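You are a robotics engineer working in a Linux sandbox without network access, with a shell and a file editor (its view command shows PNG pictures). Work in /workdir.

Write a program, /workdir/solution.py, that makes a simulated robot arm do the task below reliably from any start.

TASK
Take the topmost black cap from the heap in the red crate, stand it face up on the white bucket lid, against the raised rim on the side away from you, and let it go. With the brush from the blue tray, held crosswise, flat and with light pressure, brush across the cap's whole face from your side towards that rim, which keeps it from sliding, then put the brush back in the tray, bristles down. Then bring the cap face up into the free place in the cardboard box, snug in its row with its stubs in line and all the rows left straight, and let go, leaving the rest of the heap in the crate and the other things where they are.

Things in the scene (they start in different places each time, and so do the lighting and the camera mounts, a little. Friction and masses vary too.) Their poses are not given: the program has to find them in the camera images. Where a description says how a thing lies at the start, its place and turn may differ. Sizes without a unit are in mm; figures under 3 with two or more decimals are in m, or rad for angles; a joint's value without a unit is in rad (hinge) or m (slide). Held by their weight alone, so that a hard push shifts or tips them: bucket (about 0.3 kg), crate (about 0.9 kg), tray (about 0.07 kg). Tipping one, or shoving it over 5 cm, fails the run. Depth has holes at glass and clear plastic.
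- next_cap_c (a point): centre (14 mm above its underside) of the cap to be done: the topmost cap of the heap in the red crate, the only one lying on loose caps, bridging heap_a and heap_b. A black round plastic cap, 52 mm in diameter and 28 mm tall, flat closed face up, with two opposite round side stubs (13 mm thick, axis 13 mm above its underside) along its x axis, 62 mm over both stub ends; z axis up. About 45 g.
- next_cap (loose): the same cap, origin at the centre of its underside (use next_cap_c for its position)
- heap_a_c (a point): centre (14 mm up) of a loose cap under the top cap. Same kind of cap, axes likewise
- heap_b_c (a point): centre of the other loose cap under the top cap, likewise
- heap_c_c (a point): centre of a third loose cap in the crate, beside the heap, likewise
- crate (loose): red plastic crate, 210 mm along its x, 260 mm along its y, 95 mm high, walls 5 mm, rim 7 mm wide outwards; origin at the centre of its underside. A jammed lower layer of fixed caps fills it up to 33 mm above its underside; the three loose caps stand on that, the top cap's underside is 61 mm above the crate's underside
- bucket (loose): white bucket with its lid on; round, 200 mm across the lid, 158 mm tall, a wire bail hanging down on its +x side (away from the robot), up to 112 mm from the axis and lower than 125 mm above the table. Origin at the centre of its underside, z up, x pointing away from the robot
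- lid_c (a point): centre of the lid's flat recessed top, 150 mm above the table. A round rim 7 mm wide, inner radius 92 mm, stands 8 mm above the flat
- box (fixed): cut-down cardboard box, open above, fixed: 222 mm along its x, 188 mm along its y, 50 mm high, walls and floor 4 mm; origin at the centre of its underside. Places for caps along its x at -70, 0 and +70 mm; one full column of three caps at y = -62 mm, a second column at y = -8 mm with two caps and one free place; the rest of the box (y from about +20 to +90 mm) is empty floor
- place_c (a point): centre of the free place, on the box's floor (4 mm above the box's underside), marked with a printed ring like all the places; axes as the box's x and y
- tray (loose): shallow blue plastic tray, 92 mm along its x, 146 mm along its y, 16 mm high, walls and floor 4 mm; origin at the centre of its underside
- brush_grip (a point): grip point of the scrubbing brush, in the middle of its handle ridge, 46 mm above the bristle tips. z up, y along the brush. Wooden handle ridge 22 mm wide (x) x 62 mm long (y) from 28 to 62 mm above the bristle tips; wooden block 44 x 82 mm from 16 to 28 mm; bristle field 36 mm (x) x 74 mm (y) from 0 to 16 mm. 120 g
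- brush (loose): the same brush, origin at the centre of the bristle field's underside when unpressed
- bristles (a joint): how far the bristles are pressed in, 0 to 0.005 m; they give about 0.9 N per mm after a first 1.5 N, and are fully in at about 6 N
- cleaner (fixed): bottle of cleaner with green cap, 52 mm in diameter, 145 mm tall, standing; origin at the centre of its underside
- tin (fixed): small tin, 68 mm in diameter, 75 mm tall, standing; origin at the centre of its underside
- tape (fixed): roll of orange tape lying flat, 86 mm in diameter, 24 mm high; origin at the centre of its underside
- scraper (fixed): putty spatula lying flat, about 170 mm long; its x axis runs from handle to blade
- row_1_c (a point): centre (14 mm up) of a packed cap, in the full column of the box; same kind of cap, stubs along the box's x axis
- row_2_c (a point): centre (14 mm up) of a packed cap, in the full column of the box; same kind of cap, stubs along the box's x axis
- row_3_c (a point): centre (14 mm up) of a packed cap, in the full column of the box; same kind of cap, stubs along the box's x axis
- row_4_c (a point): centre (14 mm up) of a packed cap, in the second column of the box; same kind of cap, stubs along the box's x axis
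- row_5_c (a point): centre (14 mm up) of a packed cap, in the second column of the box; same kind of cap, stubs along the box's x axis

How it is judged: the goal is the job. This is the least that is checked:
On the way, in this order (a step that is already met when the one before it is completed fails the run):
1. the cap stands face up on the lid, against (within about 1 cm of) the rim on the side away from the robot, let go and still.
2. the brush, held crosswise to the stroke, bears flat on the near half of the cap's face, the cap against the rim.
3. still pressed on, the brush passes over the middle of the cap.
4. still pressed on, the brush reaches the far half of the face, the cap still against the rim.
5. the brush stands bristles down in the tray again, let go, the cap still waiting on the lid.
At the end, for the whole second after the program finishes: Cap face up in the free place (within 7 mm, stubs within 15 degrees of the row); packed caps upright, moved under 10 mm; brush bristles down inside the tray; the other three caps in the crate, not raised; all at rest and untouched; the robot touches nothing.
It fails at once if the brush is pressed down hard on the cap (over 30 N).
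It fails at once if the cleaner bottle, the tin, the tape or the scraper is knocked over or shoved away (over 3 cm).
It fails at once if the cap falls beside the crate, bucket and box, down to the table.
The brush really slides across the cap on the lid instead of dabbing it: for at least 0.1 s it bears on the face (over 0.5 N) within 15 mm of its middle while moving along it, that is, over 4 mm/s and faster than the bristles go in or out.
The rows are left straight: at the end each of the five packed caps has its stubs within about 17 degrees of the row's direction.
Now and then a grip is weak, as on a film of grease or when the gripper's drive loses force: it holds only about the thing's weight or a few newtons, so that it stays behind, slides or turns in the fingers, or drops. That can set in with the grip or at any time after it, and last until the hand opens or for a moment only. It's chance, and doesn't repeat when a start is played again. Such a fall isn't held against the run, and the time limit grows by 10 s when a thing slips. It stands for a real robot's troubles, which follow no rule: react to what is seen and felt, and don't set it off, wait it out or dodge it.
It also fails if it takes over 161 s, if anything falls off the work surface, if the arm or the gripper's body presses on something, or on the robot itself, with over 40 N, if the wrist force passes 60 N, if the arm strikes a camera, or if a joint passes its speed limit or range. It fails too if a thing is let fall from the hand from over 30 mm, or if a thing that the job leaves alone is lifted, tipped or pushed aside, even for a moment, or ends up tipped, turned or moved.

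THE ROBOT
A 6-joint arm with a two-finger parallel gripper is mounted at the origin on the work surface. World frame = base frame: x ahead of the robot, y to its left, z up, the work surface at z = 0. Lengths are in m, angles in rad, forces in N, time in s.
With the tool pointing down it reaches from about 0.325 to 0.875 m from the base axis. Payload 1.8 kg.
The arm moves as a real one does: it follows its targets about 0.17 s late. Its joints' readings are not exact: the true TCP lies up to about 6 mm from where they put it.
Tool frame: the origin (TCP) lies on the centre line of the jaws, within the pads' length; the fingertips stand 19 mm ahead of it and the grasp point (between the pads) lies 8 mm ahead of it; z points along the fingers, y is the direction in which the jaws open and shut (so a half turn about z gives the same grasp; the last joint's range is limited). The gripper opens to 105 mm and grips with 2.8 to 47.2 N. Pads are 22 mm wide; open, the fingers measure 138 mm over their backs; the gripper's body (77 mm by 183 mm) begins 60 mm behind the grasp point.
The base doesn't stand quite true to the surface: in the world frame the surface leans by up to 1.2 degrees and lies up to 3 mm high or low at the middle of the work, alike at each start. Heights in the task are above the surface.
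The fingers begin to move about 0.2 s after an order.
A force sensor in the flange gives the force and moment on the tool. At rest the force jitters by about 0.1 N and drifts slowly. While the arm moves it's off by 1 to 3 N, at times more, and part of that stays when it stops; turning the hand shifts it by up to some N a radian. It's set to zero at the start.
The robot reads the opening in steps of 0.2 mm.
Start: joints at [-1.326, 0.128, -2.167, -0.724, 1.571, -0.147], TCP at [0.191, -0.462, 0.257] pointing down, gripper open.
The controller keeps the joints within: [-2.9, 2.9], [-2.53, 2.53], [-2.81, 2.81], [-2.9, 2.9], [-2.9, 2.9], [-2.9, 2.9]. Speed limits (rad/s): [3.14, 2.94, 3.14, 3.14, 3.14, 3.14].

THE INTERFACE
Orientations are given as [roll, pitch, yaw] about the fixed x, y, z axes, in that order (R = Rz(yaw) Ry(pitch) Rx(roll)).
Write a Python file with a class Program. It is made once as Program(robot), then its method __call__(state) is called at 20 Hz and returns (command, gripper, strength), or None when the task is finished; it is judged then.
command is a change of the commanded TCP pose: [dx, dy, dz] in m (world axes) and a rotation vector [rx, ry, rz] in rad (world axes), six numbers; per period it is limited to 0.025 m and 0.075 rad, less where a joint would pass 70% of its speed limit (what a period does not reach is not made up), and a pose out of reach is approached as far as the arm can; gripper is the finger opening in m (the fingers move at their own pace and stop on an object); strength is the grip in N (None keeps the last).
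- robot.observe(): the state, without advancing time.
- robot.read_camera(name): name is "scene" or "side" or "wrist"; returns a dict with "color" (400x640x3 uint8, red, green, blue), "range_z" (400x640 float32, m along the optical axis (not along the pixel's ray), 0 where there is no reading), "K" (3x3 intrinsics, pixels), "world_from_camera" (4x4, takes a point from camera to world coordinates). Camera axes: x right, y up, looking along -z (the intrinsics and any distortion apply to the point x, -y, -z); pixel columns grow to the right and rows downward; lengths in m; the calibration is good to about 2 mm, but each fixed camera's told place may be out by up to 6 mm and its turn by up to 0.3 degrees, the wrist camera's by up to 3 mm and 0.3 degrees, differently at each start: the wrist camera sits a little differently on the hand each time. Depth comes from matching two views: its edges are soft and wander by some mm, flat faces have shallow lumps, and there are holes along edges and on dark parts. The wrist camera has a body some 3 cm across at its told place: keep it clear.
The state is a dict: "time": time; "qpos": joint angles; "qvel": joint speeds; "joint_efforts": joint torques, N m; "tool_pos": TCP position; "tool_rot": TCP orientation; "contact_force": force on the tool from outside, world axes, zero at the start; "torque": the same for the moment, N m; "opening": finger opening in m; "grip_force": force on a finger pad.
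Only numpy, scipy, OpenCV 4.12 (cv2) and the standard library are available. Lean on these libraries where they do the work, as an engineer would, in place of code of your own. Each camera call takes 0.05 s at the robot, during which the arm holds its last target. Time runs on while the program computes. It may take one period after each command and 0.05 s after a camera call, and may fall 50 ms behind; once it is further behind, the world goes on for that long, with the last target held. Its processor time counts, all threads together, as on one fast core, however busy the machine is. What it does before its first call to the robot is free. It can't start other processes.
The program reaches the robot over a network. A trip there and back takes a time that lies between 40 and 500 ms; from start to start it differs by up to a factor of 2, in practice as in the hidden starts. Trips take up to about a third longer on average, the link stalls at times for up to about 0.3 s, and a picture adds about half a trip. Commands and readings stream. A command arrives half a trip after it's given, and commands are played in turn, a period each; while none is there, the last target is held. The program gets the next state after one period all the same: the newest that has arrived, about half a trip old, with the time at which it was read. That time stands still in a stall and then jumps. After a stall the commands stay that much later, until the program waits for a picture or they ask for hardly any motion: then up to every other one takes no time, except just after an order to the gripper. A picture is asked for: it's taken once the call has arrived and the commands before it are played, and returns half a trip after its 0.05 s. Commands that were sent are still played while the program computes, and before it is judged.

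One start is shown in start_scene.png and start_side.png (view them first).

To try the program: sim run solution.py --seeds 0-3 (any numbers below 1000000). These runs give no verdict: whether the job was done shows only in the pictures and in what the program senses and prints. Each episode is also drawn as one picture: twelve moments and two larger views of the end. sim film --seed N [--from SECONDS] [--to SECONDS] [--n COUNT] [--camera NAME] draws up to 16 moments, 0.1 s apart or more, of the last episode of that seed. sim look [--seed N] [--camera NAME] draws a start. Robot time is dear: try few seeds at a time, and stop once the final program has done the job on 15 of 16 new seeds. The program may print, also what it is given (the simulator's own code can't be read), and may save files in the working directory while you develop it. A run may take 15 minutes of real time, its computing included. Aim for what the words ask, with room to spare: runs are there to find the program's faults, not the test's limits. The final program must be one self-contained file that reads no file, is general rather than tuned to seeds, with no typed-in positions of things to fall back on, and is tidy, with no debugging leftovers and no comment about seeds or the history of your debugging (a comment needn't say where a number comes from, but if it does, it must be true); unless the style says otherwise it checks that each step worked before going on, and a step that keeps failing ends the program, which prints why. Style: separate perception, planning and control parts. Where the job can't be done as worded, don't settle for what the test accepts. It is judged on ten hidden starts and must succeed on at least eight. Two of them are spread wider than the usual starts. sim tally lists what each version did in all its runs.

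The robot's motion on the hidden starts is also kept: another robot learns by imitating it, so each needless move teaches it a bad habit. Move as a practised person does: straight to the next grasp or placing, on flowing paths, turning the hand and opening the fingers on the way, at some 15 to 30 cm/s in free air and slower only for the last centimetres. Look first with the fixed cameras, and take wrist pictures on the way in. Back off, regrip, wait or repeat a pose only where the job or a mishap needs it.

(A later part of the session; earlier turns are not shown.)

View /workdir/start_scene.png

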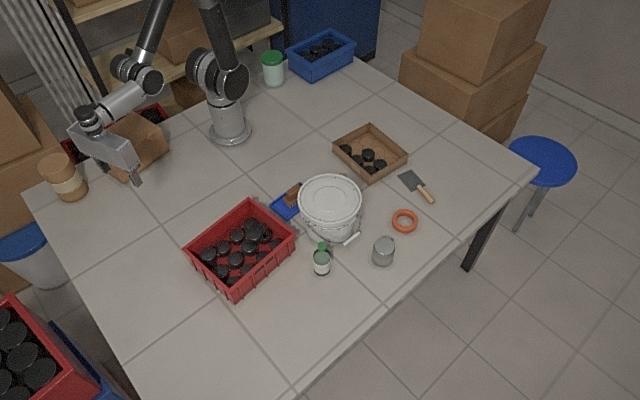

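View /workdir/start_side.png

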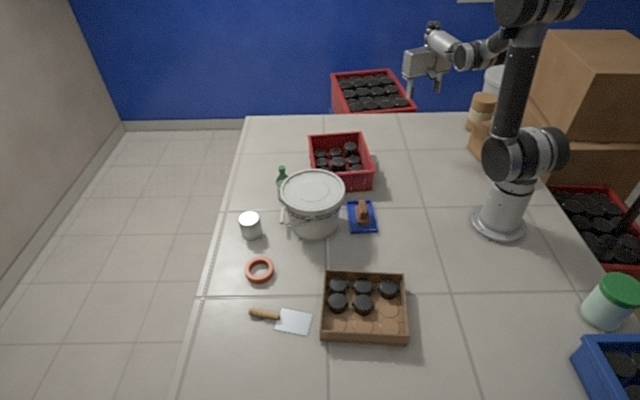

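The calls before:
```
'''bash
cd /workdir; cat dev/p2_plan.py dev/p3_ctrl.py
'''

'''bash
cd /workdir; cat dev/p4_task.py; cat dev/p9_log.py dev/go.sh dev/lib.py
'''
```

```text
# ---------------------------------------------------------------------------- planning

Waypoint = namedtuple("Waypoint", "tool speed blend", defaults=(0.0,))

FAST, NEAR, SLOW = 0.27, 0.10, 0.03
ACCELERATION = 0.55
TURN_LEVER = 0.2                       # m of path that a radian of turning counts for
WRIST_RANGE = 2.7                      # usable turn of the hand from the arm's own direction
REACH = 0.30, 0.88
MOST_TILT = np.radians(57)
CAP_OPENING = 0.072
CAP_GRASP = pose(z=0.013 + FINGERTIP) @ DOWN      # the fingertips clear the lid's rim
RIDGE_GRASP_HEIGHT = 0.046
PUSH_LENGTH = 0.025                    # leaves room for a finger between the cap and the full column

Grasp = namedtuple("Grasp", "tool width opening")


class NoRoom(StepFailed):
    """No grasp leaves room for the hand."""


def wrist_turn(tool):
    return wrap(yaw_of(tool) - np.arctan2(tool[1, 3], tool[0, 3]))


def to_coordinates(tool):
    """Position and scaled angles, with the yaw wound so that it never crosses the wrist's stop."""
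    roll, pitch, _ = Rotation.from_matrix((tool @ DOWN)[:3, :3]).as_euler("xyz")
    yaw = np.arctan2(tool[1, 3], tool[0, 3]) + wrist_turn(tool)
    return np.r_[tool[:3, 3], TURN_LEVER * np.array([yaw, pitch, roll])]


def from_coordinates(coordinates):
    return pose(*coordinates[:3], *(coordinates[3:] / TURN_LEVER)) @ DOWN


def rounded_path(start, waypoints):
    """Closely spaced points through the waypoints, corners rounded, and each one's top speed."""
    corners = [to_coordinates(w.tool) for w in waypoints]
    points, speeds = [to_coordinates(start)[None]], [[0.0]]

    def curve(via, end, speed):
        begin = points[-1][-1]
        length = np.linalg.norm(via - begin) + np.linalg.norm(end - via)
        if length > 1e-5:
            t = np.linspace(0, 1, int(length / 0.001) + 4)[1:, None]
            points.append((1 - t) ** 2 * begin + 2 * t * (1 - t) * via + t ** 2 * end)
            speeds.append(np.full(len(t), speed))

    def towards(corner, other, most, share):
        length = np.linalg.norm(other - corner)
        return corner + (other - corner) * min(most / max(length, 1e-9), share)

    for i, (corner, waypoint) in enumerate(zip(corners, waypoints)):
        entry = towards(corner, points[-1][-1], waypoint.blend, 0.98)
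        curve((points[-1][-1] + entry) / 2, entry, waypoint.speed)
        if waypoint.blend:
            following = waypoints[i + 1]
            share = 0.5 if following.blend else 0.98
            curve(corner, towards(corner, corners[i + 1], waypoint.blend, share),
                  max(waypoint.speed, following.speed))
    return np.vstack(points), np.concatenate(speeds)


def trajectory(start, waypoints):
    """One tool pose per period along the rounded path, from rest to rest."""
    points, speeds = rounded_path(start, waypoints)
    if len(points) < 3:
        return []
    steps = np.diff(points, axis=0)
    lengths = np.maximum(np.linalg.norm(steps, axis=1), 1e-9)
    along = np.r_[0, np.cumsum(lengths)]
    bend = np.linalg.norm(np.diff(steps / lengths[:, None], axis=0), axis=1) / lengths[1:]
    speeds = np.minimum(speeds, FAST / (1 + np.hypot(*points[:, 4:].T) / TURN_LEVER))
    squared = np.minimum(speeds ** 2, np.r_[0, ACCELERATION / np.maximum(bend, 1e-6), 0])
    gain = 2 * ACCELERATION * along
    squared = np.minimum.accumulate(squared - gain) + gain
    squared = np.minimum.accumulate((squared + gain)[::-1])[::-1] - gain
    speeds = np.sqrt(np.maximum(squared, 1e-8))
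    times = np.r_[0, np.cumsum(2 * lengths / (speeds[1:] + speeds[:-1]))]
    ticks = np.linspace(0, times[-1], int(times[-1] / PERIOD) + 2)[1:]
    return [from_coordinates(c)
            for c in np.transpose([np.interp(ticks, times, column) for column in points.T])]


def carry(start, goal, hang, lid):
    """Up as far as the way needs, across, and down; `hang` is how far the load reaches down."""
    span = goal[:2, 3] - start[:2, 3]
    length = max(np.linalg.norm(span), 1e-6)
    nearest = start[:2, 3] + span * np.clip((lid[:2, 3] - start[:2, 3]) @ span / length ** 2, 0, 1)
    height = goal[2, 3]
    if length > 0.04:
        by_bucket = np.linalg.norm(nearest - lid[:2, 3]) < BUCKET_RADIUS + 0.07
        height = max(height, lid[2, 3] + hang + (CAP_HEIGHT + 0.014 if by_bucket else 0.0))

    def corner(tool):
        beside_bucket = between(distance_xy(tool, lid), BUCKET_RADIUS, BUCKET_RADIUS + 0.06)
        return Waypoint(at_height(tool, height), FAST, 0.04 if beside_bucket else 0.08)

    path = []
    if start[2, 3] < height - 0.003:
        lift = np.clip(height - start[2, 3] - 0.02, 0.001, 0.016)
        path += [Waypoint(raised(start, lift), NEAR), corner(start)]
    if goal[2, 3] < height - 0.003:
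        path.append(corner(goal))
    return path + [Waypoint(goal, FAST)]


def descend(start, goal, straight, last_speed=SLOW):
    """Line up `straight` above the goal and go down to it, slowly for the last centimetre."""
    if start[2, 3] - goal[2, 3] < 0.012:
        return [Waypoint(goal, last_speed)]
    spare = max(start[2, 3] - goal[2, 3] - straight, 0.002) / 2
    return [Waypoint(raised(goal, straight + spare), FAST, spare),
            Waypoint(raised(goal, 0.008), 0.15), Waypoint(goal, last_speed)]


def hand_clearance(obstacles, tool, opening):
    """The least distance from obstacle points to fingers, body, motor, wrist and camera."""
    x, y, z = local(tool, obstacles).T
    half = FINGER_THICKNESS / 2
    fingers = block_distance(abs(x) - FINGER_HALF_WIDTH, abs(abs(y) - opening / 2 - half) - half,
                             z - FINGERTIP)
    body = block_distance(abs(x) - 0.022, abs(y) - 0.092, z + 0.052, -0.17 - z)
    motor = block_distance(abs(x + 0.02) - 0.037, abs(y) - 0.03, z + 0.065, -0.17 - z)
    wrist = block_distance(np.hypot(x, y) - 0.06, z + 0.17, -0.3 - z)
    camera = np.linalg.norm(np.c_[x, y, z] - TOOL_FROM_CAMERA[:3, 3], axis=1) - 0.022
    return np.minimum.reduce([fingers, body, motor, wrist, camera]).min(initial=1.0)


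def reachable(tool):
    """Whether the wrist's place and turn are within the arm's range."""
    wrist, tilt = tool @ pose(z=-0.22), tilt_of(tool @ DOWN)
    return (between(np.hypot(*wrist[:2, 3]), *REACH) and tilt < MOST_TILT
            and abs(wrist_turn(tool)) < WRIST_RANGE - 0.6 * tilt)


def bucket_wall(lid):
    angle, z = np.meshgrid(np.radians(np.arange(0, 360, 3)), np.arange(0.008, -0.2, -0.01))
    return transform(lid, np.c_[BUCKET_RADIUS * np.cos(angle.ravel()),
                                BUCKET_RADIUS * np.sin(angle.ravel()), z.ravel()])


def cheapest(options, room, start, wanted):
    """Among (cost, grasp) options, the best one with room for the hand and little turning."""
    options = sorted(((cost + 0.2 * abs(wrist_turn(grasp.tool) - wrist_turn(start)), grasp)
                      for cost, grasp in options if reachable(grasp.tool)), key=lambda o: o[0])
    best_cost, best = np.inf, None
    for cost, grasp in options:
        if cost >= best_cost:
            break
        free = room(grasp)
        cost += 200 * max(wanted - free, 0)
        if free > 0.001 and cost < best_cost:
            best_cost, best = cost, grasp
    if best is None:
        raise NoRoom("there is no room for the hand")
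    return best


def cap_grasp(cap, obstacles, start, most_skew):
    """Across the round body, between the stubs."""
    options = [(abs(skew) + 40 * (CAP_OPENING - opening),
                Grasp(cap @ pose(yaw=flip + skew) @ CAP_GRASP, 2 * CAP_RADIUS, opening))
               for skew in np.linspace(-most_skew, most_skew, 7) for flip in (0, np.pi)
               for opening in (CAP_OPENING, 0.062)]
    return cheapest(options, lambda g: hand_clearance(obstacles, g.tool, g.opening), start, 0.007)


def brush_grasp(brush, obstacles, start, home, wall):
    """Across the ridge; by its ends, or leaning, where the hand's body has no room for that.

    The same hold must also fit beside the bucket's `wall` with the brush back at its `home`.
    """
    options = []
    for quarter in range(4):
        width, cost = (RIDGE_WIDTH, 0.0) if quarter % 2 else (RIDGE_LENGTH, 0.7)
        for lean in (0.0, 0.2, -0.2, 0.4, -0.4):
            tool = (brush @ pose(z=RIDGE_GRASP_HEIGHT, yaw=quarter * np.pi / 2, pitch=lean)
                    @ pose(z=0.008) @ DOWN)
            options.append((cost + 2 * abs(lean), Grasp(tool, width, width + 0.024)))

    def room(grasp):
        back = [tool for tool in placings(home, inverse(grasp.tool) @ brush) if reachable(tool)]
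        return min(hand_clearance(obstacles, grasp.tool, grasp.opening),
                   max((hand_clearance(wall, tool, grasp.opening) for tool in back), default=0))

    return cheapest(options, room, start, 0.012)


def placings(target, held):
    """The two tool poses that put the held thing on the target, one way round or the other."""
    return [target @ pose(yaw=flip) @ inverse(held) for flip in (0, np.pi)]


def placing(target, held, preferred_yaw, obstacles=np.empty((0, 3))):
    return min(placings(target, held), key=lambda tool: (
        abs(wrist_turn(tool)) > WRIST_RANGE, hand_clearance(obstacles, tool, 0.05) < 0.005,
        abs(wrap(yaw_of(tool) - preferred_yaw))))


def spare_spot(lid):
    """Where things are stood to be gripped anew, clear of the cap's place by the rim."""
    return lid @ pose(x=-0.02)


def pinches(shape, frame):
    """All the grasps of a thing at `frame` in which the fingers touch only with their pads."""
    for height, axis, width, beyond in shape.pinches:
        first = np.cross(axis, (1, 0, 0) if axis[2] else (0, 0, 1))
        for angle in np.radians(np.arange(0, 360, 10)):
            approach = np.cos(angle) * first + np.sin(angle) * np.cross(axis, first)
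            hold = pose(*((0, 0, height) + (beyond - FINGERTIP) * approach))
            hold[:3, :3] = np.transpose([np.cross(axis, approach), axis, approach])
            if (tilt_of(frame @ hold @ DOWN) < MOST_TILT
                    and hand_clearance(shape.surface, hold, width + 0.002) > 0):
                for flip in (0, np.pi):
                    yield Grasp(frame @ hold @ pose(yaw=flip), width, width + 0.02)


def next_lies(shape, frame, hold, on_lid):
    """(cost, up direction in the thing's frame) of the ways in which it could be put down."""
    back = -hold[:3, 2]
    sideways = back * (1, 1, 0) if shape is CAP else np.array([back[0], 0, 0])
    away = np.arccos(back[2])
    lean = np.clip(away - 0.7, 0, shape.righting)
    yield lean, np.sin(lean) * back * (1, 1, 0) / max(np.sin(away), 1e-6) + (0, 0, np.cos(lean))
    if tilt_of(frame) > 2.3 and np.linalg.norm(sideways) > 0.1:
        yield 3.0, sideways / np.linalg.norm(sideways)
    if not on_lid:
        yield 6.0, frame[2, :3]


def righting_move(shape, frame, obstacles, start, lid, lid_obstacles):
    """A grasp, and the thing's pose when put down on the lid upright or a step nearer to that."""
    on_lid = distance_xy(frame, spare_spot(lid)) < 0.03 and frame[2, 3] > lid[2, 3] - 0.01
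    options = []
    for grasp in pinches(shape, frame):
        hold = inverse(frame) @ grasp.tool
        for cost, up in next_lies(shape, frame, hold, on_lid):
            tilt = np.arccos(np.clip(-hold[:3, 2] @ up, -1, 1))
            if reachable(grasp.tool) and tilt < MOST_TILT:
                cost += tilt ** 2 + tilt_of(grasp.tool @ DOWN) ** 2 - 50 * (
                    (shape.surface - shape.surface.mean(axis=0)) @ up).min()
                options.append((cost + 0.2 * abs(wrist_turn(grasp.tool)), grasp, hold, up))
    for _, grasp, hold, up in sorted(options, key=lambda option: option[0]):
        if hand_clearance(obstacles, grasp.tool, grasp.opening) < 0.003:
            continue
        lying = np.eye(4)
        lying[:3, :3] = Rotation.align_vectors([[0, 0, 1]], [up])[0].as_matrix()
        surface = transform(lying, shape.surface)
        lying = pose(*-surface[:, :2].mean(axis=0), 0.001 - surface[:, 2].min()) @ lying
        ends = [(0.0, Grasp(spare_spot(lid) @ pose(yaw=yaw) @ lying @ hold, grasp.width,
                            grasp.width + 0.012)) for yaw in np.radians(np.arange(0, 360, 30))]
        try:
            end = cheapest(ends, lambda g: hand_clearance(lid_obstacles, g.tool, g.opening),
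                           grasp.tool, 0.004)
        except NoRoom:
            continue
        return grasp, end.tool @ inverse(hold)
    raise NoRoom(f"there is no room to turn the {shape.name} upright")


def lid_top(lid):
    """Points on the lid's flat and rim."""
    x, y = np.mgrid[-0.1:0.1:0.004, -0.1:0.1:0.004].reshape(2, -1)
    radius = np.hypot(x, y)
    points = np.c_[x, y, 0.008 * (radius > RIM_RADIUS)]
    return transform(lid, points[radius < BUCKET_RADIUS])


def rim_spot(lid):
    """The cap against the far rim, with its stubs along the rim so that its body bears on it."""
    return lid @ pose(x=RIM_RADIUS - CAP_RADIUS, yaw=np.pi / 2)


def packing_spot(box, free_x, short=0.0):
    """The cap snug in the free place, or `short` of it on the empty side."""
    return box @ pose(free_x, OPEN_COLUMN_Y - 0.0015 + short, FLOOR)


def lined_up(cap, place):
    """Whether a straight push takes the cap into its place."""
    offset = inverse(place) @ cap
    x, y, z = offset[:3, 3]
    return (abs(x) < 0.005 and between(y, -0.005, PUSH_LENGTH + 0.006) and abs(z) < 0.005
            and tilt_of(offset) < 0.1 and abs(wrap(yaw_of(offset), np.pi)) < 0.22)


def push_path(start, cap, place):
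    """Over the cap, down behind it and on to its place, pushing with the shut fingers' back.

    Also returns the tool height above which the fingers can shut.
    """
    def behind(x, y, tips):
        spot = place @ pose(x, y + CAP_RADIUS + FINGER_THICKNESS, tips + FINGERTIP)
        return placing(spot, DOWN, yaw_of(start))

    x, y, _ = local(place, cap[:3, 3])
    over = behind(x, y + 0.006, CAP_HEIGHT + 0.013)
    rise = [Waypoint(at_height(start, over[2, 3]), NEAR, 0.008)] if start[2, 3] < over[2, 3] else []
    return rise + [Waypoint(over, 0.15, 0.006), Waypoint(behind(x, y + 0.006, 0.009), NEAR, 0.003),
                   Waypoint(behind(x, 0.0, 0.009), SLOW)], over[2, 3] - 0.006


def stands_in_tray(brush, tray):
    inside = local(tray, transform(brush, BRUSH.surface))
    return tilt_of(brush) < 0.1 and in_rectangle(*inside[:, :2].T, TRAY_HALF - 0.002).all()


def withdraw(tool):
    """Back along the fingers, then up."""
    away = tool @ pose(z=-0.05)
    return [Waypoint(away, NEAR, 0.015), Waypoint(raised(away, 0.04), FAST)]


def search_poses(lost_at, start):
    """Viewpoints for a search: over the fall, then round the work area, nearest first."""
    def over(radius, bearing, height, turn):
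        return pose(radius * np.cos(bearing), radius * np.sin(bearing), height,
                    bearing + turn) @ DOWN

    radius, bearing = np.hypot(*lost_at[:2, 3]), np.arctan2(lost_at[1, 3], lost_at[0, 3])
    radius, turn = np.clip(radius, 0.38, 0.8), wrist_turn(start)
    yield over(radius, bearing, 0.27, turn)
    yield over(radius, bearing, 0.22, turn - np.copysign(1.2, turn))
    sweep = [over(r, b, 0.3, 0.0) for r in (0.42, 0.72) for b in (-0.75, -0.25, 0.25, 0.75)]
    yield from sorted(sweep, key=lambda tool: distance_xy(tool, lost_at))


# ----------------------------------------------------------------------------- control

GRIP_FORCE = 20.0
BUMP_FORCE = 25.0
BRISTLE_STIFFNESS = 900.0

Reading = namedtuple("Reading", "time tool force opening")


class GripFault(StepFailed):
    """The grip has gone weak, or the fingers have lost what they held."""


class Bump(StepFailed):
    """The hand has run into something."""


class Arm:
    """Turns paths into commands. Its generators yield one command per period."""

    def __init__(self, state, table):
        self.table = table
        self.readings = deque(maxlen=400)
        self.update(state)
        self.target, self.opening = self.tool, state["opening"]
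        self.held_width = None
        self.guarded = True

    def update(self, state):
        roll, pitch, yaw = state["tool_rot"]
        self.state = state
        self.tool = inverse(self.table) @ pose(*state["tool_pos"], yaw, pitch, roll)
        if not self.readings or state["time"] > self.readings[-1].time:
            force = np.asarray(state["contact_force"]) @ self.table[:3, :3]
            self.readings.append(Reading(state["time"], self.tool, force, state["opening"]))

    def is_holding(self):
        return self.held_width is not None and self.state["opening"] > self.held_width - 0.013

    def is_weak(self):
        return self.held_width is not None and self.state["grip_force"] < 0.3 * GRIP_FORCE

    def is_near_target(self, tool, distance, angle):
        offset = inverse(self.target) @ tool
        return (np.linalg.norm(offset[:3, 3]) < distance
                and Rotation.from_matrix(offset[:3, :3]).magnitude() < angle)

    def last_held_at(self):
        return next((reading.tool for reading in reversed(self.readings)
                     if reading.opening > self.held_width - 0.002), self.tool)

    def step(self, target):
        old, new = self.table @ self.target, self.table @ target
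        turn = Rotation.from_matrix(new[:3, :3] @ old[:3, :3].T).as_rotvec()
        self.target = target
        yield np.r_[new[:3, 3] - old[:3, 3], turn], self.opening, GRIP_FORCE
        if self.guarded:
            if self.held_width is not None and not self.is_holding():
                raise GripFault("the hand lost what it held")
            earlier = self.readings[-min(15, len(self.readings))]
            if np.linalg.norm(self.readings[-1].force - earlier.force) > BUMP_FORCE:
                self.readings.clear()
                self.update(self.state)
                raise Bump("the hand ran into something")

    def follow(self, waypoints, opening=None, opening_above=None, mind_grip_near=None):
        """Follow a path, and set the fingers to `opening` half way, or once above a given height.

        The path is given up if the grip goes weak while the hand is over `mind_grip_near`.
        """
        path = trajectory(self.target, waypoints)
        for count, target in enumerate(path):
            due = count >= len(path) // 2 if opening_above is None else target[2, 3] > opening_above
            if opening is not None and due:
                self.opening = opening
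            if (mind_grip_near is not None and self.is_weak()
                    and distance_xy(target, mind_grip_near) < 0.06):
                raise GripFault("the grip went weak")
            yield from self.step(target)

    def pause(self, seconds):
        for _ in range(round(seconds / PERIOD)):
            yield from self.step(self.target)

    def wait_for(self, condition, seconds):
        for _ in range(round(seconds / PERIOD)):
            if condition():
                return True
            yield from self.step(self.target)
        return False

    def halt(self, back_off=False):
        """Come to rest with the readings caught up; if the arm fell short, go on from there."""
        def at_rest():
            return (self.is_near_target(self.tool, 0.006, 0.04)
                    and np.abs(self.state["qvel"]).max() < 0.05)

        self.guarded = False
        if back_off:
            yield from self.follow([Waypoint(raised(self.tool, 0.03), FAST)])
        if not (yield from self.wait_for(at_rest, 2.0)):
            self.target = self.tool
        self.guarded = True

    def grip(self, width):
        """Close the fingers, and check that they stop on something of that width."""
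        self.opening = 0.0
        yield from self.pause(0.3)
        yield from self.wait_for(lambda: self.state["opening"] < width + 0.003, 1.5)
        yield from self.wait_for(lambda: self.state["grip_force"] > 0.5 * GRIP_FORCE, 0.25)
        if abs(self.state["opening"] - width) > 0.012:
            self.opening = max(width, self.state["opening"]) + 0.01
            yield from self.pause(0.4)
            raise StepFailed("the fingers did not close on the thing")
        self.held_width = self.state["opening"]

    def release(self, clearance):
        yield from self.pause(0.15)
        self.held_width, self.opening = None, self.held_width + clearance
        yield from self.pause(0.3)

    def sweep(self, waypoints, first_x, last_x, force):
        """Follow a path that lands and runs on along +x, pressing from first_x on with `force`.

        Readings come late, so each is set against the height correction that was sent for its x.
        Returns x and the pressing force of the readings up to last_x.
        """
        path = trajectory(self.target, waypoints)
        level, began = path[-1][2, 3], self.readings[-1].time
        sent_x, sent_shift, shift = [], [], 0.0

        def felt():
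            x, z, push = np.transpose([(r.tool[0, 3], r.tool[2, 3], r.force[2])
                                       for r in self.readings if r.time >= began])
            in_air = z >= min(level + 0.005, z.max())
            return x, push - np.median(push[in_air][-12:])

        for target in path:
            x, push = felt()
            if sent_x and x[-1] > first_x:
                then = np.interp(x[-3:].mean(), sent_x, sent_shift)
                wanted = then + 0.6 * (push[-3:].mean() - force) / BRISTLE_STIFFNESS
                shift += np.clip(np.clip(wanted, -0.003, 0.003) - shift, -0.0002, 0.0002)
            sent_x.append(target[0, 3])
            sent_shift.append(shift)
            yield from self.step(raised(target, shift))
        yield from self.wait_for(lambda: self.tool[0, 3] > last_x, 1.5)
        return felt()
```

```text
# -------------------------------------------------------------------------------- task

PRESS_DEPTH, PRESS_FORCE = 0.0015, 2.4     # light, or the bristles' drag would tip the bucket
STROKE_START, STROKE_END = -0.025, 0.022   # the brush's middle, from the cap's
MOST_FAILURES = 6


class Thing:
    """What is known of the cap or the brush."""

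    def __init__(self, shape, frame):
        self.shape = shape
        self.pose = frame          # where it was last seen or stood, or is to be stood in a mishap
        self.held = None           # its pose in the tool frame, while it is in the hand
        self.grasp = None          # the same as planned, and the width between the pads
        self.lost_at = None        # where it left the hand, until it has been found again
        self.any_way_up = False    # it may not be standing upright


class Job:
    """The steps of the task, their checks, and what is done after a mishap."""

    def __init__(self, eyes, arm, first_view, layout):
        self.eyes, self.arm, self.first_view, self.layout = eyes, arm, first_view, layout
        self.cap, self.brush = Thing(CAP, layout.cap), Thing(BRUSH, layout.brush)
        self.lid, self.box, self.tray = layout.lid, layout.box, layout.tray
        self.brush_home = self.heap = None
        self.cap_at_rim = self.brushed = self.packed = self.rows_straight = False
        self.brush_away = self.brush_unchecked = False

    def run(self):
        failures, mishap = Counter(), None
        while not self.packed:
            step = self.next_step()
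            try:
                if mishap:
                    yield from self.recover(mishap)
                    mishap = None
                yield from step()
            except StepFailed as failure:
                mishap, name = failure, step.__name__.replace("_", " ")
                self.report(f"'{name}' was interrupted: {failure}")
                failures[name] += 1
                if failures[name] >= MOST_FAILURES:
                    raise StepFailed(f"'{name}' keeps failing: {failure}") from failure
        if not self.rows_straight:
            raise StepFailed("the cap is in its place, but the rows are no longer straight")

    def next_step(self):
        if self.cap_at_rim and not self.brushed:
            return self.brush_the_cap
        if self.brush_away:
            return self.put_brush_back
        return self.pack_the_cap if self.brushed else self.stand_cap_on_lid

    def report(self, text):
        print(f"{self.arm.state['time']:5.1f} s: {text}.")

    # The steps.

    def stand_cap_on_lid(self):
        arm, cap = self.arm, self.cap
        yield from self.take(cap, most_skew=0.5)

        def by_rim(x, z):
            return placing(pose(x=x, z=z) @ rim_spot(self.lid), cap.held, yaw_of(arm.target))

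        view = yield from self.bring(cap, by_rim(-0.035, 0.04))
        self.lid = fit_lid(view, self.lid)
        cap.pose = rim_spot(self.lid)
        yield from arm.follow([Waypoint(by_rim(-0.014, 0.008), NEAR, 0.003),
                               Waypoint(by_rim(-0.001, 0.0012), SLOW),
                               Waypoint(by_rim(0.0, 0.0), 0.01)])
        yield from self.let_go(cap, 0.014)
        self.cap_at_rim = True

    def brush_the_cap(self):
        arm, cap, brush = self.arm, self.cap, self.brush
        yield from self.take(brush)

        def over_face(x, z):
            foot = self.lid @ pose(*local(self.lid, cap.pose[:3, 3]))
            return placing(foot @ pose(x=x, z=CAP_HEIGHT + z), brush.held, yaw_of(arm.target))

        view = yield from self.bring(brush, over_face(-0.08, 0.016))
        brush.pose = spare_spot(self.lid)
        if arm.is_weak():
            raise GripFault("the grip went weak")
        self.check_cap_at_rim(view)

        middle = over_face(0.0, 0.0)[0, 3]
        x, push = yield from arm.sweep([Waypoint(over_face(STROKE_START - 0.019, 0.007), NEAR),
                                        Waypoint(over_face(STROKE_START, -PRESS_DEPTH), SLOW),
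                                        Waypoint(over_face(STROKE_END, -PRESS_DEPTH), 0.025)],
                                       middle + STROKE_START, middle + 0.013, PRESS_FORCE)
        thirds = np.interp(middle + np.linspace(-0.02, 0.013, 15), x, push).reshape(3, 5).mean(1)
        self.report("brushed with {:.1f} N near, {:.1f} N midway, {:.1f} N far".format(*thirds))
        if thirds.min() < 0.9:
            raise StepFailed("the brush did not bear on the whole face")
        self.brushed = True

    def put_brush_back(self):
        arm, brush = self.arm, self.brush
        if brush.held is None:
            view = yield from self.locate(brush)
            self.follow_tray(view)
            if stands_in_tray(brush.pose, self.tray):
                self.brush_away = False
                return
            yield from self.take(brush, view=view)
        tool = placing(self.brush_home, brush.held, yaw_of(arm.target), bucket_wall(self.lid))
        self.follow_tray((yield from self.bring(brush, raised(tool, 0.06))))
        brush.pose = self.brush_home
        tool = placing(self.brush_home, brush.held, yaw_of(arm.target))
        yield from arm.follow(descend(arm.target, tool, 0.03))
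        yield from self.let_go(brush, 0.018)
        self.brush_away, self.brush_unchecked = False, True

    def pack_the_cap(self):
        """The free place has no room for fingers: stand the cap beside it and push it in."""
        cap, free_x = self.cap, self.layout.free_x
        view = None
        if cap.held is None:
            view = yield from self.locate(cap)
            if distance_xy(cap.pose, self.box) < 0.1 and cap.pose[2, 3] < BOX_HEIGHT:
                with suppress(StepFailed):
                    self.box = fit_box(view, self.box, free_x)
        if cap.held is not None or not lined_up(cap.pose, packing_spot(self.box, free_x)):
            yield from self.take(cap, most_skew=0.1, view=view)
            yield from self.stand_cap_in_box()
        yield from self.push_cap_home()
        self.check_cap_packed(self.eyes.wrist_view())

    def stand_cap_in_box(self):
        arm, cap, free_x = self.arm, self.cap, self.layout.free_x
        off_walls = pose(x=-0.08 * free_x, y=0.003)
        spot = packing_spot(self.box, free_x, PUSH_LENGTH)
        view = yield from self.bring(cap, placing(raised(spot @ off_walls, 0.09), cap.held, 0.0))
        self.box = fit_box(view, self.box, free_x)
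        cap.pose = packing_spot(self.box, free_x, PUSH_LENGTH)
        tool, above = (placing(spot, cap.held, yaw_of(arm.target))
                       for spot in (cap.pose, cap.pose @ off_walls))
        yield from arm.follow([Waypoint(raised(above, 0.06), FAST, 0.015),
                               Waypoint(raised(above, 0.02), NEAR, 0.005),
                               Waypoint(raised(tool, 0.004), 0.05), Waypoint(tool, 0.02)])
        yield from self.let_go(cap, 0.0055)

    def push_cap_home(self):
        arm, place = self.arm, packing_spot(self.box, self.layout.free_x)
        path, over_caps = push_path(arm.target, self.cap.pose, place)
        yield from arm.follow(path, opening=0.0, opening_above=over_caps)
        yield from arm.pause(0.1)
        self.cap.pose = place
        back = place[:3, 1] * 0.01
        yield from arm.follow([Waypoint(pose(*back) @ raised(arm.target, 0.003), NEAR, 0.008),
                               Waypoint(pose(*1.5 * back) @ raised(arm.target, 0.08), FAST)])

    # The checks.

    def check_cap_at_rim(self, view):
        self.cap_at_rim = False
        self.cap.pose = find_standing_cap(view, self.cap.pose)
        self.lid = fit_lid(view, self.lid)
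        offset = inverse(self.lid) @ self.cap.pose
        gap = RIM_RADIUS - CAP_RADIUS - np.hypot(*offset[:2, 3])
        self.report(f"the cap stands {1000 * max(gap, 0):.1f} mm from the rim")
        if gap > 0.006 or offset[0, 3] < 0.058 or tilt_of(offset) > 0.07:
            raise StepFailed("the cap does not stand against the far rim")
        self.cap_at_rim = True

    def check_brush_in_tray(self):
        self.brush_unchecked = False
        for name in ("side", "scene"):
            if match_ridge(self.eyes.fixed_view([name]), self.brush_home)[0] > 0.25:
                self.report("the brush stands in the tray")
                return
        self.brush_away, self.brush.lost_at = True, self.brush_home
        raise StepFailed("the brush is not seen standing in the tray")

    def check_cap_packed(self, view):
        free_x = self.layout.free_x
        self.box = fit_box(view, self.box, free_x)
        place = packing_spot(self.box, free_x)
        self.cap.pose = find_standing_cap(view, place)
        miss = distance_xy(self.cap.pose, place)
        turn = abs(wrap(yaw_of(self.cap.pose) - yaw_of(place), np.pi))
        self.report(f"the cap is {1000 * miss:.1f} mm and {np.degrees(turn):.0f} deg off its row")
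        if miss > 0.005 or not lined_up(self.cap.pose, place):
            raise StepFailed("the cap does not sit snugly in its place")
        self.packed, self.rows_straight = True, rows_are_straight(view, self.box, free_x)

    # Finding, taking, carrying and letting go.

    def look(self):
        """A wrist picture at the end of a move, which also shows whether the arm got there."""
        view = self.eyes.wrist_view()
        if not self.arm.is_near_target(view.tool, 0.025, 0.25):
            yield from self.arm.halt()
        return view

    def go(self, tool, opening):
        """Move the empty hand to a tool pose, over whatever is in the way."""
        yield from self.arm.follow(carry(self.arm.target, tool, FINGERTIP, self.lid), opening)

    def carry_path(self, thing, tool):
        hang = max(frame[2, 3] - transform(frame @ thing.held, thing.shape.surface)[:, 2].min()
                   for frame in (self.arm.target, tool))
        return carry(self.arm.target, tool, hang, self.lid)

    def bring(self, thing, tool):
        """Carry a thing to a tool pose, and see from there how it sits in the hand."""
        yield from self.arm.follow(self.carry_path(thing, tool), mind_grip_near=thing.pose)
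        view = yield from self.look()
        thing.held = fit_held(thing.shape, view, thing.held)
        note('held', DOWN @ thing.held)
        return view

    def let_go(self, thing, clearance):
        yield from self.arm.release(clearance)
        thing.held = None

    def viewpoint(self, thing):
        """A tool pose and opening on the way in to a thing, as it will probably be grasped."""
        frame, start = thing.pose, self.arm.target
        if thing is self.brush and tilt_of(frame) < 0.3:
            wall = bucket_wall(self.lid)
            home = frame if self.brush_home is None else self.brush_home
            with suppress(NoRoom):
                tool, _, opening = brush_grasp(frame, wall, start, home, wall)
                return at_height(tool, max(0.19, tool[2, 3] + 0.06)), opening
        yaw = yaw_of(start)
        if thing is self.cap and self.cap_at_rim:
            yaw += wrap(yaw_of(frame) - yaw, np.pi)
        top = transform(frame, thing.shape.surface)[:, 2].max()
        by_bucket = distance_xy(frame, self.lid) < BUCKET_RADIUS + 0.07
        height = max(top + 0.055, 0.19 if by_bucket else 0.17)
        return pose(*frame[:2, 3], height, yaw) @ DOWN, CAP_OPENING

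    def locate(self, thing):
        """Go and look at a thing; returns the view."""
        if thing.lost_at is not None:
            yield from self.search(thing)
        yield from self.go(*self.viewpoint(thing))
        if self.brush_unchecked:
            self.check_brush_in_tray()
        view = yield from self.look()
        if not thing.any_way_up:
            try:
                thing.pose = find_standing(thing.shape, view, thing.pose)
            except StepFailed:
                thing.any_way_up = True
        if thing.any_way_up:
            view = self.watch_until_still(thing, view)
        note('located', thing.shape.name, thing.pose)
        if self.heap is None:
            self.remember_crate(view)
        if thing is self.brush and self.brush_home is None:
            self.brush_home = thing.pose
            with suppress(StepFailed):
                self.tray = fit_tray(view, self.tray)
        return view

    def remember_crate(self, view):
        """Keep what the first wrist picture tells: the heap, and the arm's own error in height."""
        self.heap = heap_points(view, self.layout.crate, self.cap.pose)
        error = np.clip(self.cap.pose[2, 3] - TOP_CAP_LEVEL, -0.008, 0.008)
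        self.lid, self.box, self.tray, self.brush.pose = (
            raised(rough, error) for rough in (self.lid, self.box, self.tray, self.brush.pose))

    def follow_tray(self, view):
        """If the tray has been nudged, the brush's place moves with it."""
        with suppress(StepFailed):
            tray = fit_tray(view, self.tray)
            if distance_xy(tray, self.tray) > 0.005:
                self.brush_home, self.tray = tray @ inverse(self.tray) @ self.brush_home, tray

    def take(self, thing, most_skew=0.0, view=None):
        """End up with the thing upright in the hand; `view` is given if it was just located."""
        arm = self.arm
        for _ in range(5):
            if thing.held is not None:
                return
            if view is None:
                view = yield from self.locate(thing)
            wall = bucket_wall(self.lid)
            obstacles = np.vstack([obstacles_around(thing.shape, view, thing.pose), wall])
            grasp = None
            if tilt_of(thing.pose) < 0.5:
                with suppress(NoRoom):
                    grasp = (cap_grasp(thing.pose, obstacles, arm.target, most_skew)
                             if thing is self.cap else
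                             brush_grasp(thing.pose, obstacles, arm.target, self.brush_home, wall))
            if grasp is None:
                yield from self.right_on_lid(thing, obstacles)
                view = None
            else:
                note('grasp', grasp.tool, grasp.opening, hand_clearance(obstacles, grasp.tool, grasp.opening))
                arm.opening = grasp.opening
                straight = 0.03 if thing is self.cap else 0.08
                yield from arm.follow(descend(arm.target, grasp.tool, straight, 0.06))
                yield from self.close_on(thing, grasp.tool, grasp.width)
        if thing.held is None:
            raise StepFailed(f"the {thing.shape.name} would not stand upright")

    def close_on(self, thing, tool, width):
        if thing is self.brush:
            self.brush_away = True
        else:
            self.cap_at_rim = False
        yield from self.arm.grip(width)
        thing.grasp = inverse(tool) @ thing.pose, width
        thing.held, thing.any_way_up = inverse(self.arm.tool) @ thing.pose, False

    # Mishaps.

    def recover(self, mishap):
        """Stop, find out what is still in the hand, and grip it anew if the grip is weak."""
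        arm = self.arm
        yield from arm.halt(back_off=isinstance(mishap, Bump))
        for thing in (self.cap, self.brush):
            if thing.held is None:
                continue
            if not arm.is_holding():
                parted = arm.last_held_at() @ thing.held
                note('parted', parted, thing.pose)
                if thing.shape.shift(parted, thing.pose) > 0.035:
                    thing.lost_at = parted
                thing.held = arm.held_width = None
            elif thing.any_way_up:
                yield from self.stand_back(thing)
                yield from arm.follow(withdraw(arm.target))
            elif arm.is_weak() and distance_xy(arm.target, thing.pose) < 0.12:
                yield from self.stand_back(thing)
                hold, width = thing.grasp
                yield from arm.follow([Waypoint(thing.pose @ inverse(hold), SLOW)])
                yield from arm.wait_for(lambda: arm.state["opening"] > width + 0.006, 1.5)
                yield from self.close_on(thing, arm.target, width)

    def stand_back(self, thing):
        """Put the thing down where it last was, and let go."""
        arm = self.arm
        if thing.shape.shift(arm.target @ thing.held, thing.pose) > 0.005:
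            with suppress(StepFailed):
                thing.held = fit_held(thing.shape, self.eyes.wrist_view(), thing.held)
        thing.pose = same_way_round(thing.pose, arm.target @ thing.held)
        tool = thing.pose @ inverse(thing.held)
        if distance_xy(arm.target, tool) > 0.012:
            path = self.carry_path(thing, raised(tool, 0.012)) + [Waypoint(tool, SLOW)]
        else:
            path = descend(arm.target, tool, 0.012)
        yield from arm.follow(path)
        yield from self.let_go(thing, 0.012)

    def scenery(self, thing):
        """A search tree of everything but the thing itself, in the wrist camera's heights."""
        points = thinned(self.first_view.points[self.first_view.points[:, 2] > 0.006], 40000)
        start = self.layout.cap if thing is self.cap else self.layout.brush
        points = points[thing.shape.distance(local(start, points)) > 0.01]
        parts = [points + (0, 0, self.lid[2, 3] - LID_LEVEL), lid_top(self.lid)]
        if self.heap is not None:
            parts.append(self.heap)
        if thing is self.brush:
            parts.append(transform(self.cap.pose, CAP.surface))
        return cKDTree(np.vstack(parts))

    def search(self, thing):
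        """Look for a fallen thing from above: where it fell, then over the whole work area."""
        scenery = self.scenery(thing)
        for tool in search_poses(thing.lost_at, self.arm.target):
            yield from self.go(tool, 0.1)
            view = yield from self.look()
            with suppress(StepFailed):
                thing.pose = find_fallen(thing.shape, view, scenery)
                thing.lost_at, thing.any_way_up = None, True
                self.report(f"found the fallen {thing.shape.name}")
                return
        raise StepFailed(f"the {thing.shape.name} is nowhere to be seen")

    def watch_until_still(self, thing, view):
        """Find a thing that lies any way up close by, and that may still be rolling."""
        scenery = self.scenery(thing)
        thing.lost_at = thing.pose
        for _ in range(8):
            before, thing.pose = thing.pose, find_fallen(thing.shape, view, scenery, thing.pose)
            if thing.shape.shift(before, thing.pose) < 0.006:
                break
            view = self.eyes.wrist_view()
        thing.lost_at, thing.any_way_up = None, tilt_of(thing.pose) > 0.1
        return view

    def right_on_lid(self, thing, obstacles):
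        """Take a thing as it lies and put it on the lid upright, or a step nearer to that."""
        arm, on_lid = self.arm, lid_top(self.lid)
        if thing is self.brush:
            on_lid = np.vstack([on_lid, transform(self.cap.pose, CAP.surface)])
        grasp, end = righting_move(thing.shape, thing.pose, obstacles, arm.target, self.lid, on_lid)
        self.report(f"the {thing.shape.name} lies at {np.degrees(tilt_of(thing.pose)):.0f} deg "
                    "and is to be laid on the lid for a new grip")
        note('righting', grasp.tool, grasp.width, end, end @ inverse(thing.pose) @ grasp.tool)
        arm.opening = grasp.opening
        before = grasp.tool @ pose(z=-0.035)
        above = at_height(before, max(arm.target[2, 3], before[2, 3] + 0.03))
        yield from arm.follow([Waypoint(above, FAST, 0.02), Waypoint(before, 0.15, 0.01),
                               Waypoint(grasp.tool, 0.05)])
        yield from self.close_on(thing, grasp.tool, grasp.width)
        thing.any_way_up = True
        tool = end @ inverse(thing.held)
        yield from arm.follow(self.carry_path(thing, raised(tool, 0.04)), mind_grip_near=thing.pose)
        thing.pose = end
        yield from arm.follow(descend(arm.target, tool, 0.02))
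        yield from self.let_go(thing, 0.012)
        yield from arm.follow(withdraw(arm.target))


class Program:
    def __init__(self, robot):
        self.robot = robot
        self.arm = None
        self.commands = self.run()

    def run(self):
        try:
            eyes = Eyes(self.robot)
            view, layout = survey(eyes)
            self.arm = Arm(self.robot.observe(), eyes.table)
            yield from Job(eyes, self.arm, view, layout).run()
            print("Done: the cap is brushed and packed, and the brush is back in its tray.")
        except StepFailed as failure:
            print(f"Stopped: {failure}.")

    def __call__(self, state):
        if self.arm:
            self.arm.update(state)
        return next(self.commands, None)

import pickle, time as _time, traceback, os
_LOG={'pics':[],'ticks':[],'notes':[]};_P=[None]
def _f(T):
    if isinstance(T,np.ndarray) and T.shape==(4,4):
        M=T if T[2,2]>-.5 else T@DOWN
        return '(%.1f %.1f %.1f y%.1f t%.1f)'%(*(T[:3,3]*1000),np.degrees(yaw_of(T)),np.degrees(tilt_of(M)))
    if isinstance(T,(float,np.floating)): return '%.4f'%T
    return str(T)
def note(*a):
    arm=_P[0].arm; t=arm.state['time'] if arm else 0
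    s='%.1f '%t+' '.join(_f(x) for x in a);_LOG['notes'].append((len(_LOG['ticks']),s));print(s)
class _R:
    def __init__(s,r): s.r=r
    def observe(s): return s.r.observe()
    def read_camera(s,n):
        c=s.r.read_camera(n)
        if len(_LOG['pics'])<30: _LOG['pics'].append(dict(c,name=n,st=s.r.observe()))
        return c
_Base=Program
class Program(_Base):
    def __init__(s,robot):
        super().__init__(_R(robot));_P[0]=s
    def __call__(s,st):
        try: out=super().__call__(st)
        except Exception: print(traceback.format_exc());out=None
        if out is None:
            _LOG['table']=s.arm.table if s.arm else None
            pickle.dump(_LOG,open('/workdir/data/new_%d.pkl'%(_time.time()*1000),'wb'))
        else: _LOG['ticks'].append((dict(st),s.arm.target,s.arm.tool,s.arm.readings[-1].force,out[1]))
        return out
#!/bin/bash
# usage: go.sh seed...   (EXTRA=file appends a fault injector)
cd /workdir; cat dev/p0_head.py dev/p1_perc.py dev/p2_plan.py dev/p3_ctrl.py dev/p4_task.py dev/p9_log.py $EXTRA > dev/logged.py
for s in "$@"; do sim run dev/logged.py --seeds $s; for f in data/new_*.pkl; do [ -f $f ] && mv $f data/r$s.pkl; done; done
import pickle,time
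exec(''.join(open('/workdir/dev/'+n+'.py').read() for n in ('p0_head','p1_perc','p2_plan')))
np.set_printoptions(precision=1,suppress=True,linewidth=170)
def f(T): return '(%.1f %.1f %.1f y%.1f t%.1f)'%(*(T[:3,3]*1000),np.degrees(yaw_of(T)),np.degrees(tilt_of(T)))
class Replay:
    def __init__(s,seed):
        s.L=pickle.load(open(f'/workdir/data/r{seed}.pkl','rb'));s.i=-1;s.eyes=Eyes(s);s.layout=find_layout(s.eyes.fixed_view());s.n=len(s.L['pics'])
        s.view(2)
    def read_camera(s,n): s.i+=1;return s.L['pics'][s.i]
    def observe(s): return s.L['pics'][s.i]['st']
    def view(s,i): s.i=i-1;return s.eyes.wrist_view()
def sheet(seed,out='/workdir/pics/a.png',sel=None):
    L=pickle.load(open(f'/workdir/data/r{seed}.pkl','rb'));ims=[(255*(p['color'][...,::-1]/255)**.75).astype(np.uint8) for p in L['pics'][2:]]
    if sel: ims=[ims[i-2] for i in sel]
    while len(ims)%3: ims.append(ims[0]*0)
    cv2.imwrite(out,np.vstack([np.hstack(ims[i:i+3]) for i in range(0,len(ims),3)]))
```

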